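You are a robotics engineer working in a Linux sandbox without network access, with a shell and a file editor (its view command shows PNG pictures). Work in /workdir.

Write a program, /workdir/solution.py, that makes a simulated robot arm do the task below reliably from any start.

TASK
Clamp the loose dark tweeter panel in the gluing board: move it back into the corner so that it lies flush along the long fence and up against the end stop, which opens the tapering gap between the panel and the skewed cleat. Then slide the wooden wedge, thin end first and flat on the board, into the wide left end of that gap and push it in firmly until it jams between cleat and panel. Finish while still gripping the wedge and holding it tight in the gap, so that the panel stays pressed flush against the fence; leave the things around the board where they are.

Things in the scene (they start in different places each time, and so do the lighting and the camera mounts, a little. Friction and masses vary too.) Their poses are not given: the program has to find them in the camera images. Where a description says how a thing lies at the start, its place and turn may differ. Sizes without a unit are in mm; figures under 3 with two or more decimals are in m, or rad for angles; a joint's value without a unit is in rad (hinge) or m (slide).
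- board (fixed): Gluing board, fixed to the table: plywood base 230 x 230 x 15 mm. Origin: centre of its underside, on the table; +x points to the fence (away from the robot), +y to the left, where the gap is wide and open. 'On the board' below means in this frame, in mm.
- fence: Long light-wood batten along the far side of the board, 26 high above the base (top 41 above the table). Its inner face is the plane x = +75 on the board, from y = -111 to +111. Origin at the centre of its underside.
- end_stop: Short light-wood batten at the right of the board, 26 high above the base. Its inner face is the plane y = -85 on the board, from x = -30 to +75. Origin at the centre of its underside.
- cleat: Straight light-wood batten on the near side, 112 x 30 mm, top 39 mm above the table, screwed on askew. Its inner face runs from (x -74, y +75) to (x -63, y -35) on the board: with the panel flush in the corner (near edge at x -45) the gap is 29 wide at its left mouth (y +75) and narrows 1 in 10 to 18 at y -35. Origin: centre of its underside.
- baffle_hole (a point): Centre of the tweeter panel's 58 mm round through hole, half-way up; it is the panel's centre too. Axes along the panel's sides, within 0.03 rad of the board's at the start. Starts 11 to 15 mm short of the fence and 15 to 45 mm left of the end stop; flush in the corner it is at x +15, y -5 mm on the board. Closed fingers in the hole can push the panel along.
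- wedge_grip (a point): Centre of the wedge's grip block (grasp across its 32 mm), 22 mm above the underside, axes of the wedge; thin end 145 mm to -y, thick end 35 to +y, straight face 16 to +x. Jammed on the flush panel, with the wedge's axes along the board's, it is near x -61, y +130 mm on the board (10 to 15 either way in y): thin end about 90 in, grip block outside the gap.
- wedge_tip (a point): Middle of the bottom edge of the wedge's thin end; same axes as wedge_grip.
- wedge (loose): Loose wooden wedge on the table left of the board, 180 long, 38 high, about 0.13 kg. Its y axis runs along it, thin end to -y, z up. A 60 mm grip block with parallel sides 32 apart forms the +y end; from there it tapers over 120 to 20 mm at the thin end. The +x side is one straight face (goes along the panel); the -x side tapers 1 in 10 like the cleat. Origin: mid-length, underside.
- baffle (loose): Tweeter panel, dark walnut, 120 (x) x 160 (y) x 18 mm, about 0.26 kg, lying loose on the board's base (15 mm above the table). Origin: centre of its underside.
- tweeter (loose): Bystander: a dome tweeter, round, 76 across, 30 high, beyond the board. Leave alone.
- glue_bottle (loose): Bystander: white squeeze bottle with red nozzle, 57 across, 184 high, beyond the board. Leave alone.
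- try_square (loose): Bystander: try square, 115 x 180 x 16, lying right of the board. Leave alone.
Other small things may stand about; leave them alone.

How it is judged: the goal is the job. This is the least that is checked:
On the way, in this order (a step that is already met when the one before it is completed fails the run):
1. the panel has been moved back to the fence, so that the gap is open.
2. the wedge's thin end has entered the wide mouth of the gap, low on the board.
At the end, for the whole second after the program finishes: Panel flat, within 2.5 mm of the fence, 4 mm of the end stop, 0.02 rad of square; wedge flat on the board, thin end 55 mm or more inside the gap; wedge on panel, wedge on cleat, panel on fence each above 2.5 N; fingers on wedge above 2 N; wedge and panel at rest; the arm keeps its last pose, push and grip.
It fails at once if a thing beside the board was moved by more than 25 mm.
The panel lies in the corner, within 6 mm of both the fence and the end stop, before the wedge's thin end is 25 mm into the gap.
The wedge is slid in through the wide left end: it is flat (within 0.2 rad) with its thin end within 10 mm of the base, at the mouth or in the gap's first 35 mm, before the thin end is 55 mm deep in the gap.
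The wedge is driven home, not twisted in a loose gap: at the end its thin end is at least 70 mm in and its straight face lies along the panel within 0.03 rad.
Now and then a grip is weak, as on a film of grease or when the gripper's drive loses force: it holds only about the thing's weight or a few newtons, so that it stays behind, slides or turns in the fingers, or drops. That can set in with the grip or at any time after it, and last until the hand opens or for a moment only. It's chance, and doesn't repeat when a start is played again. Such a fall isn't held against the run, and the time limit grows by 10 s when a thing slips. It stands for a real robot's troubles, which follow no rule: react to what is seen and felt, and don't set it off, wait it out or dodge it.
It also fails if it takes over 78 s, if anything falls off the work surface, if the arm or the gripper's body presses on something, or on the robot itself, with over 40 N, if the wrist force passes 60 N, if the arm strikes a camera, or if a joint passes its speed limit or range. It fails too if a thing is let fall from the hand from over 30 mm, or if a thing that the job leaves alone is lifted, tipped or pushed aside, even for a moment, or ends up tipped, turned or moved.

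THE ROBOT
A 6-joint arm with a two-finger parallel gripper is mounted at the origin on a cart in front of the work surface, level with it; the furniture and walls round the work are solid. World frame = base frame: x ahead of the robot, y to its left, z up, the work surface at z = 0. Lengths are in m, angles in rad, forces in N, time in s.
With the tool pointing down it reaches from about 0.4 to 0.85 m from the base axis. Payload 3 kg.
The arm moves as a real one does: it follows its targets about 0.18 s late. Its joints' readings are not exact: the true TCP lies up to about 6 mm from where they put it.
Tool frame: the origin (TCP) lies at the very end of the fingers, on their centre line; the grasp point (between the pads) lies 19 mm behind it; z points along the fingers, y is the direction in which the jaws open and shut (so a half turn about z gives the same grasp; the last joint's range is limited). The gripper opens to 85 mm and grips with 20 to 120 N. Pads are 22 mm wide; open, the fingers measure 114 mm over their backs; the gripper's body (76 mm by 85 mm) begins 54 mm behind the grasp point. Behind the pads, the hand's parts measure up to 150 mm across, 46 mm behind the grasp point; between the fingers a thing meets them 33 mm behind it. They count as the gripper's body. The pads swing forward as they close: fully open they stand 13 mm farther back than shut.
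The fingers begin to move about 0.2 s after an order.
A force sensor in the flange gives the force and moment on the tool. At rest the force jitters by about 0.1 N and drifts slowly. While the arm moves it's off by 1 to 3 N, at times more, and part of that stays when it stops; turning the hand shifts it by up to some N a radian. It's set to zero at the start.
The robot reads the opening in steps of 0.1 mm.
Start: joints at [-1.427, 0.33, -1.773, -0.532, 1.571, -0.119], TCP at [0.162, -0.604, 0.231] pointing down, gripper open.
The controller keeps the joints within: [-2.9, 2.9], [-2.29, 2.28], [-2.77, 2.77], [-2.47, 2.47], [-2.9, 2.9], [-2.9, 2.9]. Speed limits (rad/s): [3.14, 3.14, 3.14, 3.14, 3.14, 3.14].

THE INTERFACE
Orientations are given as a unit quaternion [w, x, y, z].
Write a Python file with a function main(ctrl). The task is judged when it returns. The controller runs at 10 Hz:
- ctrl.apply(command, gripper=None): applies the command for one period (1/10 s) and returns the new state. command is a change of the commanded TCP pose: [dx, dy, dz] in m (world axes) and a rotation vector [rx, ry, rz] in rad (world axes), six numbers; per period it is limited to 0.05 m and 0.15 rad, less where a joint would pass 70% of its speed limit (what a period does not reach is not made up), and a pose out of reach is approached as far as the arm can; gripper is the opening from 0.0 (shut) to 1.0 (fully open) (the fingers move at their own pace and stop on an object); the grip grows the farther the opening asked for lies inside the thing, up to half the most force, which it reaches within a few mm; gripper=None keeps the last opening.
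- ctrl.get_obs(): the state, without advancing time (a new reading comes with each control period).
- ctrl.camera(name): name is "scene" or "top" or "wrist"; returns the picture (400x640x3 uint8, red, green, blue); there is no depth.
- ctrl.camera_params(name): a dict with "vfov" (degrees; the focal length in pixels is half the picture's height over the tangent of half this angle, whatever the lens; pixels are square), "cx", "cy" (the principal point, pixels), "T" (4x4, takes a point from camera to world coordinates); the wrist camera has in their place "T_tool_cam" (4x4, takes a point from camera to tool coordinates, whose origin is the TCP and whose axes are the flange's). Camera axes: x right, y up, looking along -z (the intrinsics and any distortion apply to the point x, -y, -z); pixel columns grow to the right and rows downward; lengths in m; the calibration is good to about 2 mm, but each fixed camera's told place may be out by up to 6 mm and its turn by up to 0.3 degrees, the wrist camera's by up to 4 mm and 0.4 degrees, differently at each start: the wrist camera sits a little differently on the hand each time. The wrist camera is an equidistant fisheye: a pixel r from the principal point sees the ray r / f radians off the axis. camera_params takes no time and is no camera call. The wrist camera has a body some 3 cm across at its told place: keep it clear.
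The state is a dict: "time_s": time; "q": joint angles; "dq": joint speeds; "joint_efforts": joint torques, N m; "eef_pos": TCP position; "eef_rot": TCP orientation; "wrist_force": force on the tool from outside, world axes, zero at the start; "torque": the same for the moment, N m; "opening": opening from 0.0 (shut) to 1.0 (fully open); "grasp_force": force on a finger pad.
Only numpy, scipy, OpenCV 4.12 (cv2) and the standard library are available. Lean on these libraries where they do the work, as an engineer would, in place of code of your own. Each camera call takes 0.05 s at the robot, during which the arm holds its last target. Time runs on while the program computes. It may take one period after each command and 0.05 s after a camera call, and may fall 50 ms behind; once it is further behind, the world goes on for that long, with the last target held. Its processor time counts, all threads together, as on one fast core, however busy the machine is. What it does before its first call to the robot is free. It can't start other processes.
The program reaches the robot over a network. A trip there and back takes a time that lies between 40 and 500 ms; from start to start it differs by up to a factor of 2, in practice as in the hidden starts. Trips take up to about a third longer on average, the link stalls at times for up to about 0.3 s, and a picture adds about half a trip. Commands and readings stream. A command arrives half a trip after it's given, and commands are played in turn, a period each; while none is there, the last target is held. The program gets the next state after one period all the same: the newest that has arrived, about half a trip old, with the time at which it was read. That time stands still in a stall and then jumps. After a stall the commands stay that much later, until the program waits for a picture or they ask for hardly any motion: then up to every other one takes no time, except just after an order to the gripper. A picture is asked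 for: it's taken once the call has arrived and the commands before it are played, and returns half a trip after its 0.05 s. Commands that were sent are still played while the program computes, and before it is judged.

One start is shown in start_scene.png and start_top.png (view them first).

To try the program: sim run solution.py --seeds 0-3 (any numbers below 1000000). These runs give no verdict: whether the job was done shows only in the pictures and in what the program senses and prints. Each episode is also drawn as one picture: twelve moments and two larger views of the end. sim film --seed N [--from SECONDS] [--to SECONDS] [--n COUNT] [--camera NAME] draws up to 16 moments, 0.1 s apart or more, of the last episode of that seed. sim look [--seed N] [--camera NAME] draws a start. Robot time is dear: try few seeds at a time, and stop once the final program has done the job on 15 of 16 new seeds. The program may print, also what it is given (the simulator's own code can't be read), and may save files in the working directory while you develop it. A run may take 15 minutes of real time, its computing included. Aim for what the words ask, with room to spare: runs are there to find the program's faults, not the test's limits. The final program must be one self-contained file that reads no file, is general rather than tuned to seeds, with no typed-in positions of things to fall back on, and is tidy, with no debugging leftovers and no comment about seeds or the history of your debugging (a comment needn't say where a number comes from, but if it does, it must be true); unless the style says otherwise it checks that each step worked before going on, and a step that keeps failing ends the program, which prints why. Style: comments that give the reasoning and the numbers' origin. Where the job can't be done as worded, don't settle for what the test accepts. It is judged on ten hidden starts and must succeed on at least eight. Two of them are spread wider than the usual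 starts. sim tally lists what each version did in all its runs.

View /workdir/start_scene.png

View /workdir/start_top.png

```bash
cd /workdir; ls -la; sim --help; sim run --help; sim film --help; sim look --help; nproc; python3 -V
```

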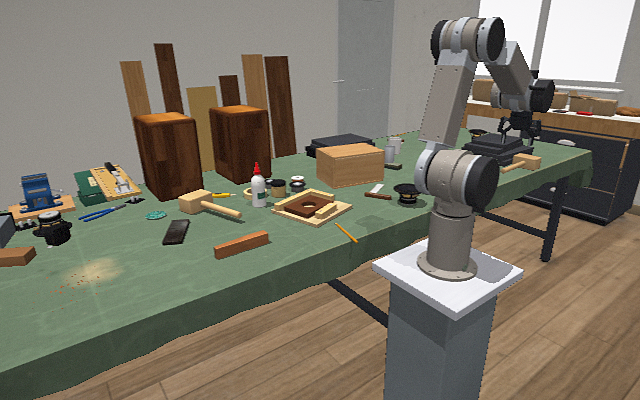

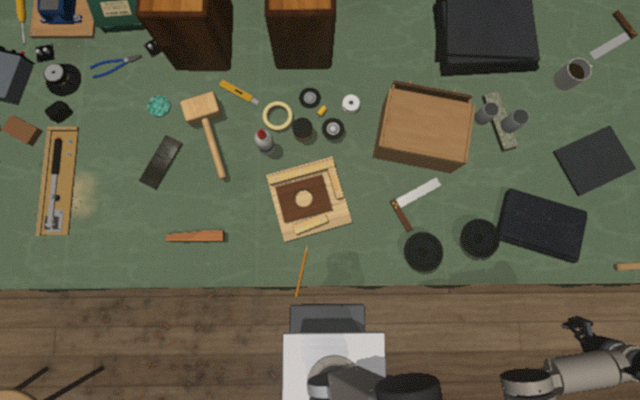

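```text
total 872
drwxr-xr-x  3 agent agent   4096 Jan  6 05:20 .
drwxr-xr-x 23 root  root    4096 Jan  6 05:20 ..
drwxr-xr-x  2 agent agent   4096 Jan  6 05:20 pics
-rw-r--r--  1 agent agent 453493 Jan  1  1970 start_scene.png
-rw-r--r--  1 agent agent 423392 Jan  1  1970 start_top.png
usage: sim [-h] {run,look,film,tally} ...

positional arguments:
  {run,look,film,tally}

options:
  -h, --help            show this help message and exit
usage: sim run [-h] [--seeds SEEDS] [--film] program

positional arguments:
  program

options:
  -h, --help     show this help message and exit
  --seeds SEEDS
  --film
usage: sim film [-h] [--seed SEED] [--from START] [--to STOP] [--n N]
                [--camera CAMERA]

options:
  -h, --help       show this help message and exit
  --seed SEED
  --from START
  --to STOP
  --n N
  --camera CAMERA
usage: sim look [-h] [--seed SEED] [--camera CAMERA]

options:
  -h, --help       show this help message and exit
  --seed SEED
  --camera CAMERA
4
Python 3.13.15
```

```bash
cd /workdir; for s in 0 1 2 3 4 5; do sim look --seed $s --camera top; done; sim look --seed 0 --camera wrist; ls pics; sim tally
```

```text
picture: /workdir/pics/look_1.png
picture: /workdir/pics/look_2.png
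picture: /workdir/pics/look_3.png
picture: /workdir/pics/look_4.png
picture: /workdir/pics/look_5.png
picture: /workdir/pics/look_6.png
picture: /workdir/pics/look_7.png
look_1.png
look_2.png
look_3.png
look_4.png
look_5.png
look_6.png
look_7.png
no runs yet
```

```bash
cd /workdir; python3 -c "
import cv2,numpy as np
im=[cv2.imread(f'pics/look_{i}.png') for i in range(1,8)]
print([i.shape for i in im])
cv2.imwrite('m.png',np.vstack([np.hstack(im[i:i+2]) for i in (0,2,4)]))"
```

View /workdir/m.png

View /workdir/pics/look_7.png

```text
[(400, 640, 3), (400, 640, 3), (400, 640, 3), (400, 640, 3), (400, 640, 3), (400, 640, 3), (400, 640, 3)]
```

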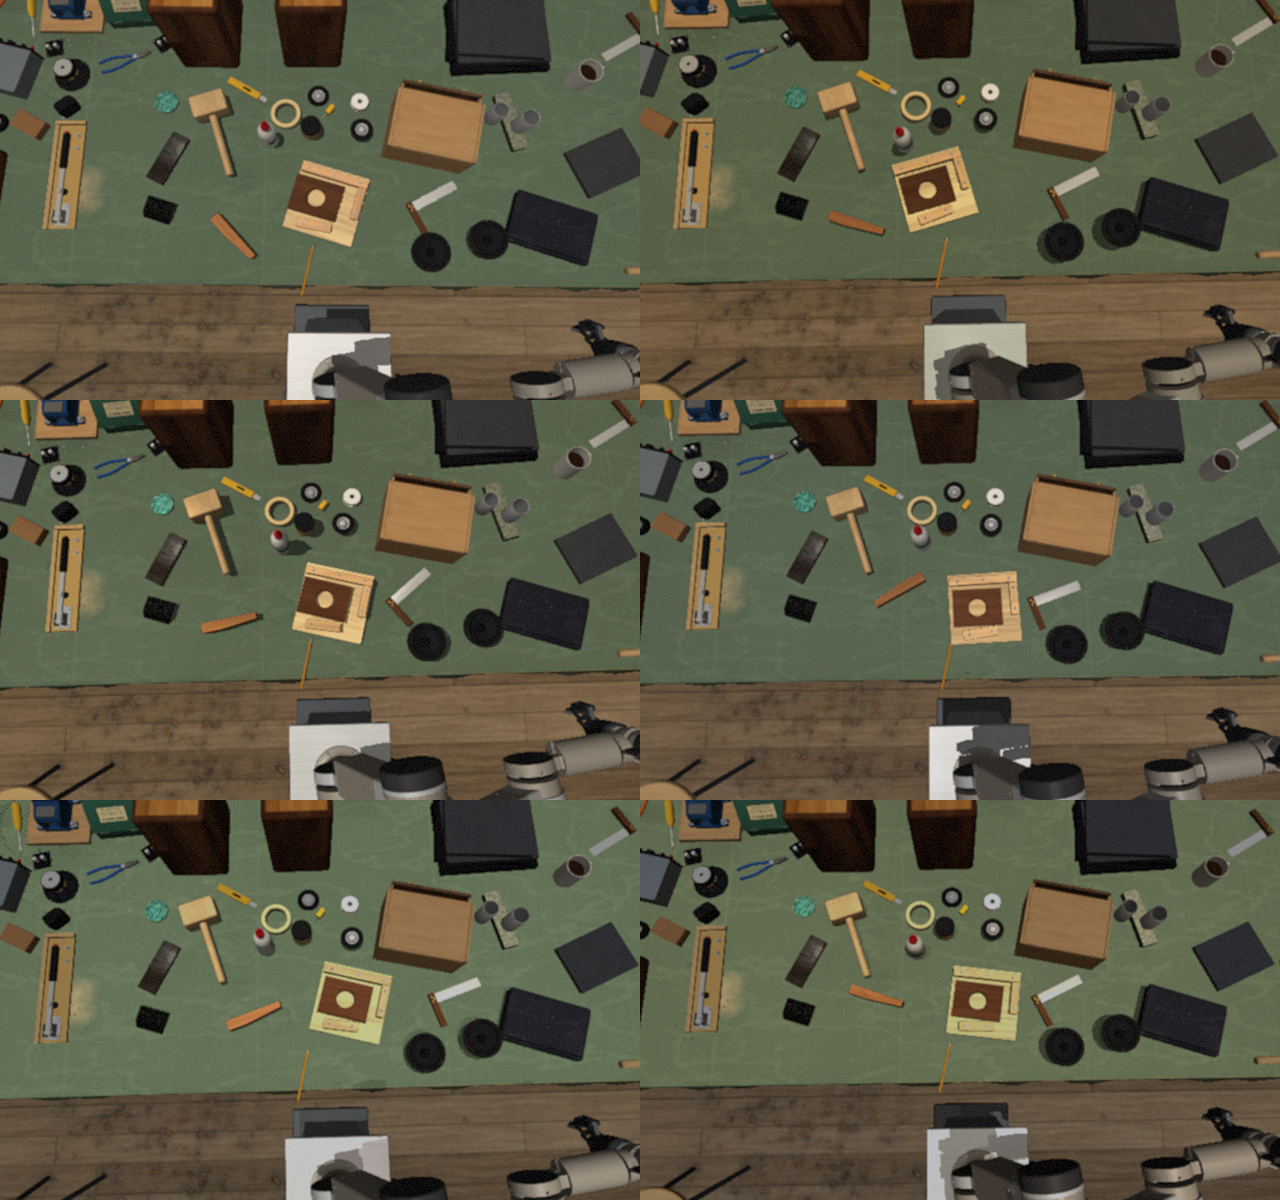

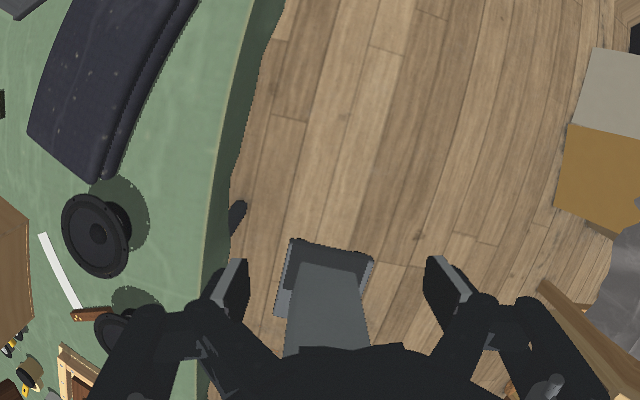

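```bash
cd /workdir; mkdir -p d; cat > probe0.py <<'E'
import numpy as np, cv2, pickle
def main(ctrl):
    np.set_printoptions(precision=4,suppress=True)
    print(ctrl.get_obs())
    for n in ('top','scene','wrist'):
        print(n,ctrl.camera_params(n))
    t=ctrl.get_obs()['time_s']
    im=ctrl.camera('top'); print(ctrl.get_obs()['time_s'])
    pickle.dump((im,ctrl.camera_params('top')),open('d/top0.pkl','wb'))
    for i in range(8):
        s=ctrl.apply([0,0,0.01 if i<4 else 0,0,0,0]); print(s['time_s'],s['eef_pos'],s['wrist_force'])
    print([a for a in dir(ctrl) if a[0]!='_'])
E
sim run probe0.py --seeds 0; ls d pics
```

```text
seed 0: ran (2.3 s)
  peaks (forces smoothed over 0.04 s; joint_speed as a share of its limit): {'wrist_N': 0.79, 'joint_speed': 0.09}
  printed:
    {'time_s': 0.0, 'q': array([-1.427 ,  0.3304, -1.7733, -0.5317,  1.5708, -0.119 ]), 'dq': array([ 0.0009, -0.0004, -0.002 , -0.0011, -0.0014, -0.0001]), 'joint_efforts': array([  0.0035, -49.4329,  22.9414,  -5.6301,   0.0006,   0.0016]), 'eef_pos': array([ 0.1623, -0.6033,  0.2307]), 'eef_rot': array([-0.0004,  0.7937, -0.6084, -0.0004]), 'wrist_force': array([0., 0., 0.]), 'torque': array([-0.    , -0.0004,  0.0002]), 'grasp_force': 0.0, 'opening': 1.0003747072599531}
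    top {'vfov': 51.79513173360339, 'cx': 318.9549786023739, 'cy': 190.08997566257636, 'T': array([[ 0.0026,  0.9845, -0.1752,  0.366 ],
           [-1.    ,  0.003 ,  0.0018,  0.067 ],
           [ 0.0023,  0.1752,  0.9845,  1.3428],
           [ 0.    ,  0.    ,  0.    ,  1.    ]])}
    scene {'vfov': 54.48332334117847, 'cx': 317.847567026694, 'cy': 195.54124382070466, 'T': array([[-0.6027,  0.2629, -0.7534, -0.6009],
           [-0.7975, -0.2298,  0.5578,  0.8922],
           [-0.0265,  0.937 ,  0.3482,  0.5785],
           [ 0.    ,  0.    ,  0.    ,  1.    ]])}
    wrist {'vfov': 65.53666285072092, 'cx': 317.85403990296805, 'cy': 200.82608679261438, 'T_tool_cam': array([[-0.0007,  0.9587,  0.2844,  0.0728],
           [ 1.    ,  0.0005,  0.0008, -0.0073],
           [ 0.0006,  0.2844, -0.9587, -0.1417],
           [ 0.    ,  0.    ,  0.    ,  1.    ]])}
    0.1
    0.2 [ 0.1623 -0.6033  0.2307] [-0.2739 -0.0593 -0.2924]
    0.2667 [ 0.1623 -0.6032  0.2309] [ 0.1321 -0.9173 -0.0319]
    0.4083 [ 0.1622 -0.6028  0.2391] [-0.9175 -0.1851 -0.1121]
    0.5083 [ 0.1623 -0.6033  0.2487] [-0.5798  0.5572 -0.7843]
    0.6 [ 0.1623 -0.6035  0.2578] [-0.7869 -0.1561 -0.4538]
    0.7083 [ 0.1624 -0.6037  0.2661] [-1.0235 -0.2397  0.1362]
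    0.8 [ 0.1624 -0.6036  0.2691] [-0.4733  0.4382 -0.3442]
    0.9083 [ 0.1623 -0.6035  0.2704] [ 0.042  -0.0857 -0.6034]
    ['MotionError', 'apply', 'camera', 'camera_params', 'get_obs']
seed 0 drawn, picture: /workdir/pics/film_1_0.png
1 run
d:
top0.pkl

pics:
film_1_0.png
look_1.png
look_2.png
look_3.png
look_4.png
look_5.png
look_6.png
look_7.png
```

```bash
cd /workdir; for s in $(seq 6 29); do sim look --seed $s --camera top >/dev/null; done; python3 -c "
import cv2,numpy as np
ids=list(range(1,7))+list(range(8,32))
im=[]
for s,i in enumerate(ids):
    a=cv2.imread(f'pics/look_{i}.png'); cv2.imwrite(f'd/look{s}.png',a)
    a=cv2.resize(a[100:290,120:420],None,fx=1.3,fy=1.3,interpolation=cv2.INTER_CUBIC); cv2.putText(a,str(s),(5,20),0,.7,(255,255,255),2); im.append(a)
cv2.imwrite('m.png',np.vstack([np.hstack(im[i:i+5]) for i in range(0,30,5)]))"
```

View /workdir/m.png

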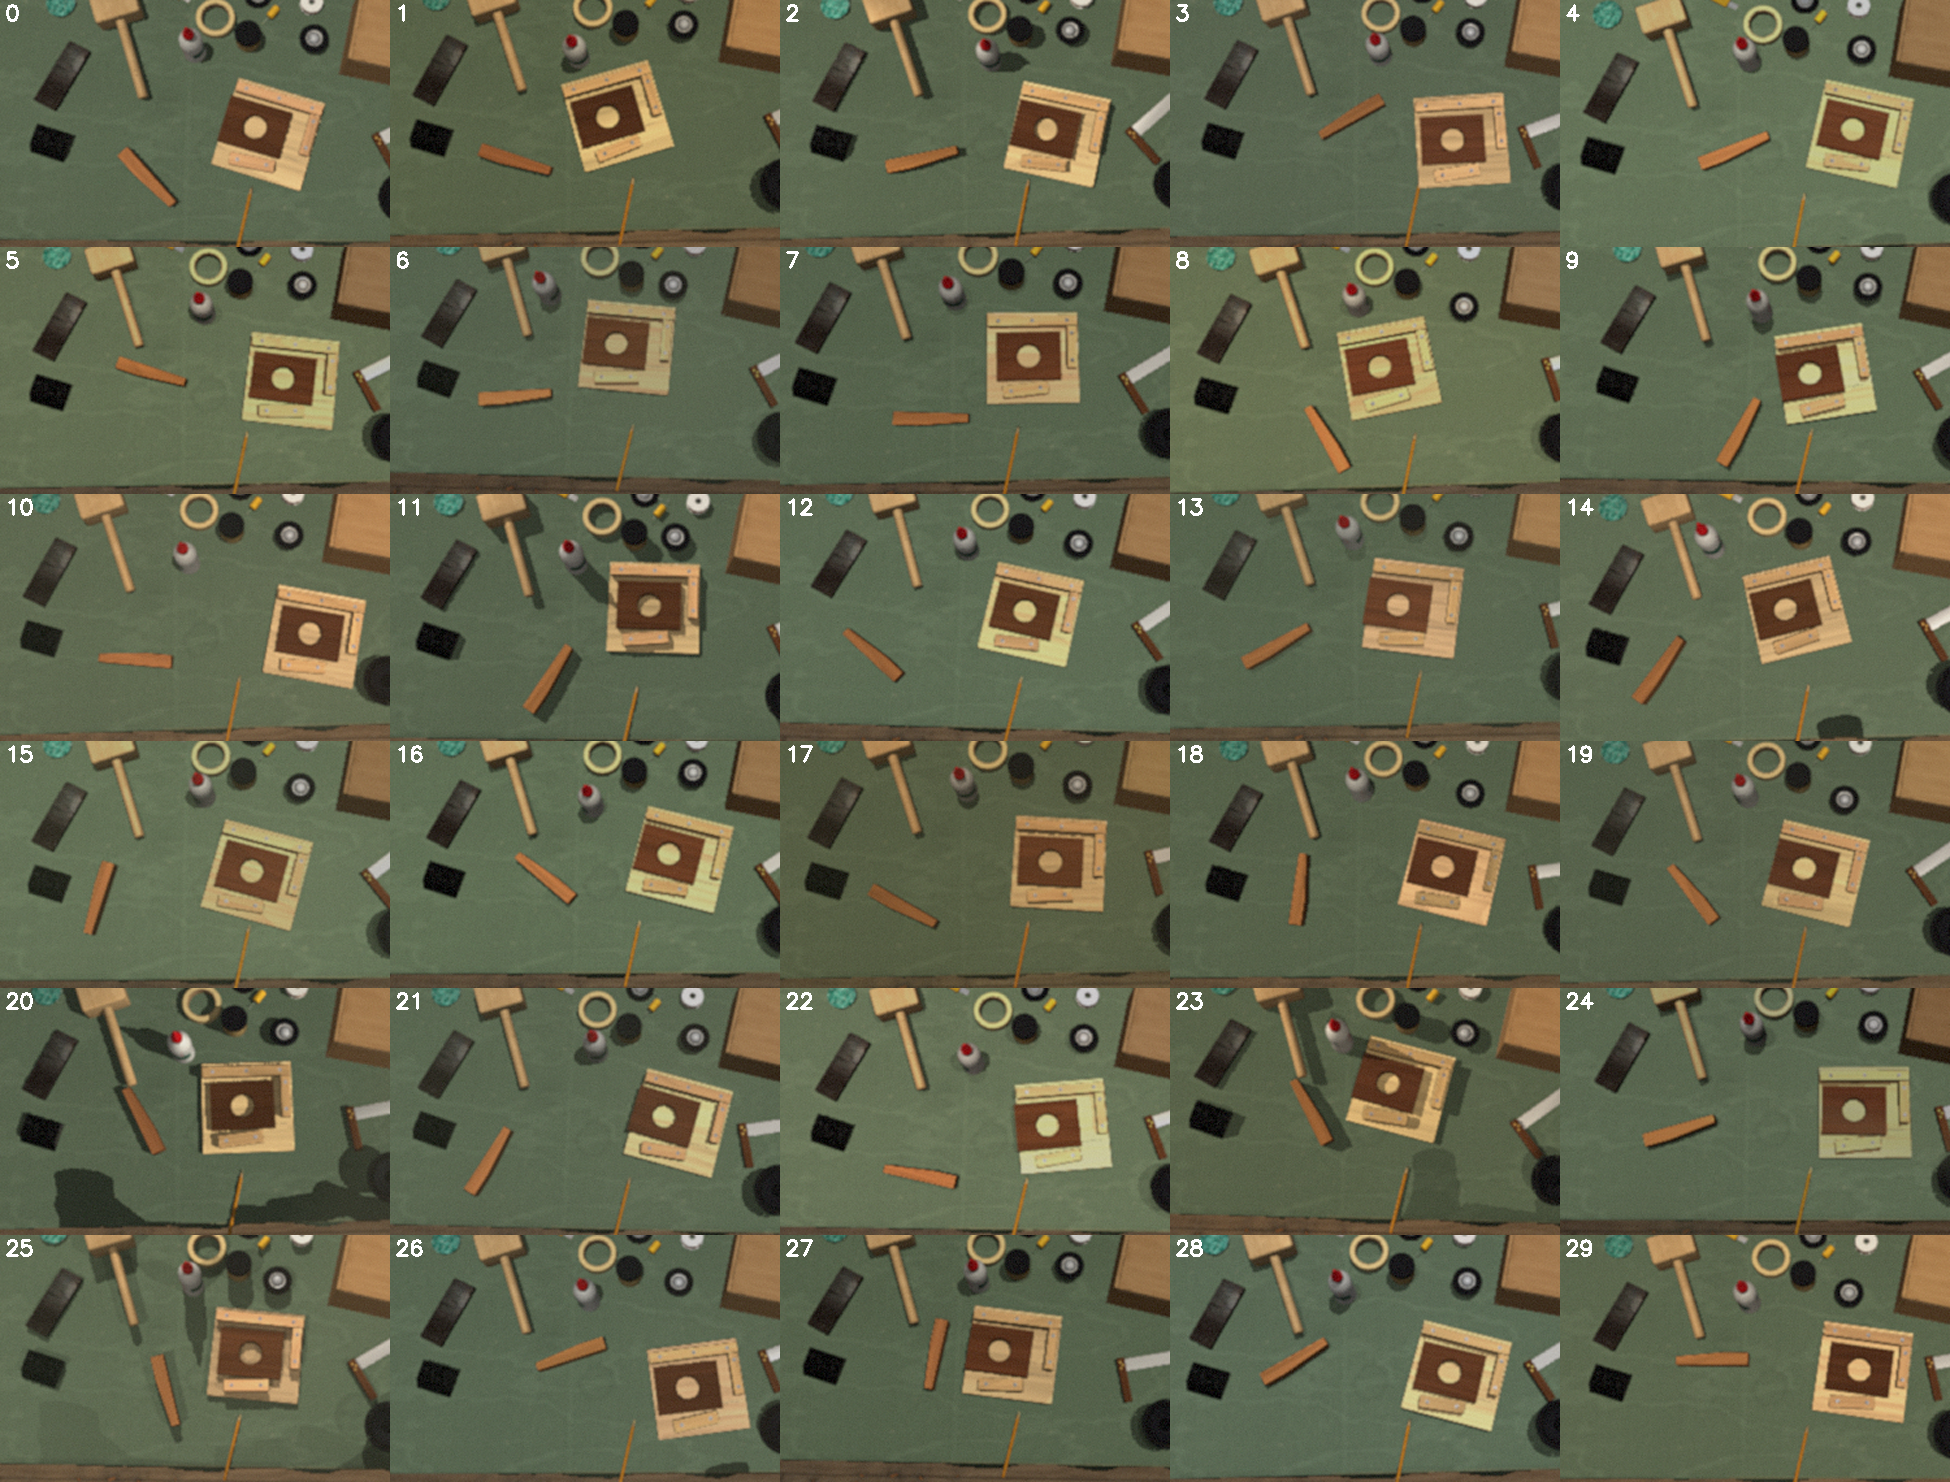

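```bash
cd /workdir; cat > t1.py <<'E'
import cv2,numpy as np
out=[]
for s in [0,3,4,6,11,17,20,22,23,24,25,28]:
    a=cv2.imread(f'd/look{s}.png')[...,::-1].astype(np.float32)
    b=cv2.GaussianBlur(a,(0,0),0.7)
    L=np.log(b+6); r=L[...,0]-L[...,1]; y=L[...,0]-L[...,2]
    c=r[100:290,120:420]; c=c-np.median(c)
    g=L[100:290,120:420,1]; g=g-np.median(g)
    print(s,np.median(r[100:290,120:420]))
    out.append(np.hstack([cv2.applyColorMap(np.clip(c*255,0,255).astype(np.uint8),cv2.COLORMAP_JET),cv2.applyColorMap(np.clip(g*100+128,0,255).astype(np.uint8),cv2.COLORMAP_JET)]))
cv2.imwrite('m.png',np.vstack([np.hstack(out[i:i+3]) for i in range(0,12,3)]))
E
python3 t1.py
```

View /workdir/m.png

```text
0 -0.118602514
3 -0.11615276
4 -0.1240685
6 -0.116580725
11 -0.116158485
17 -0.06768465
20 -0.11018276
22 -0.09771395
23 -0.08799338
24 -0.12059188
25 -0.09420729
28 -0.13824081
```

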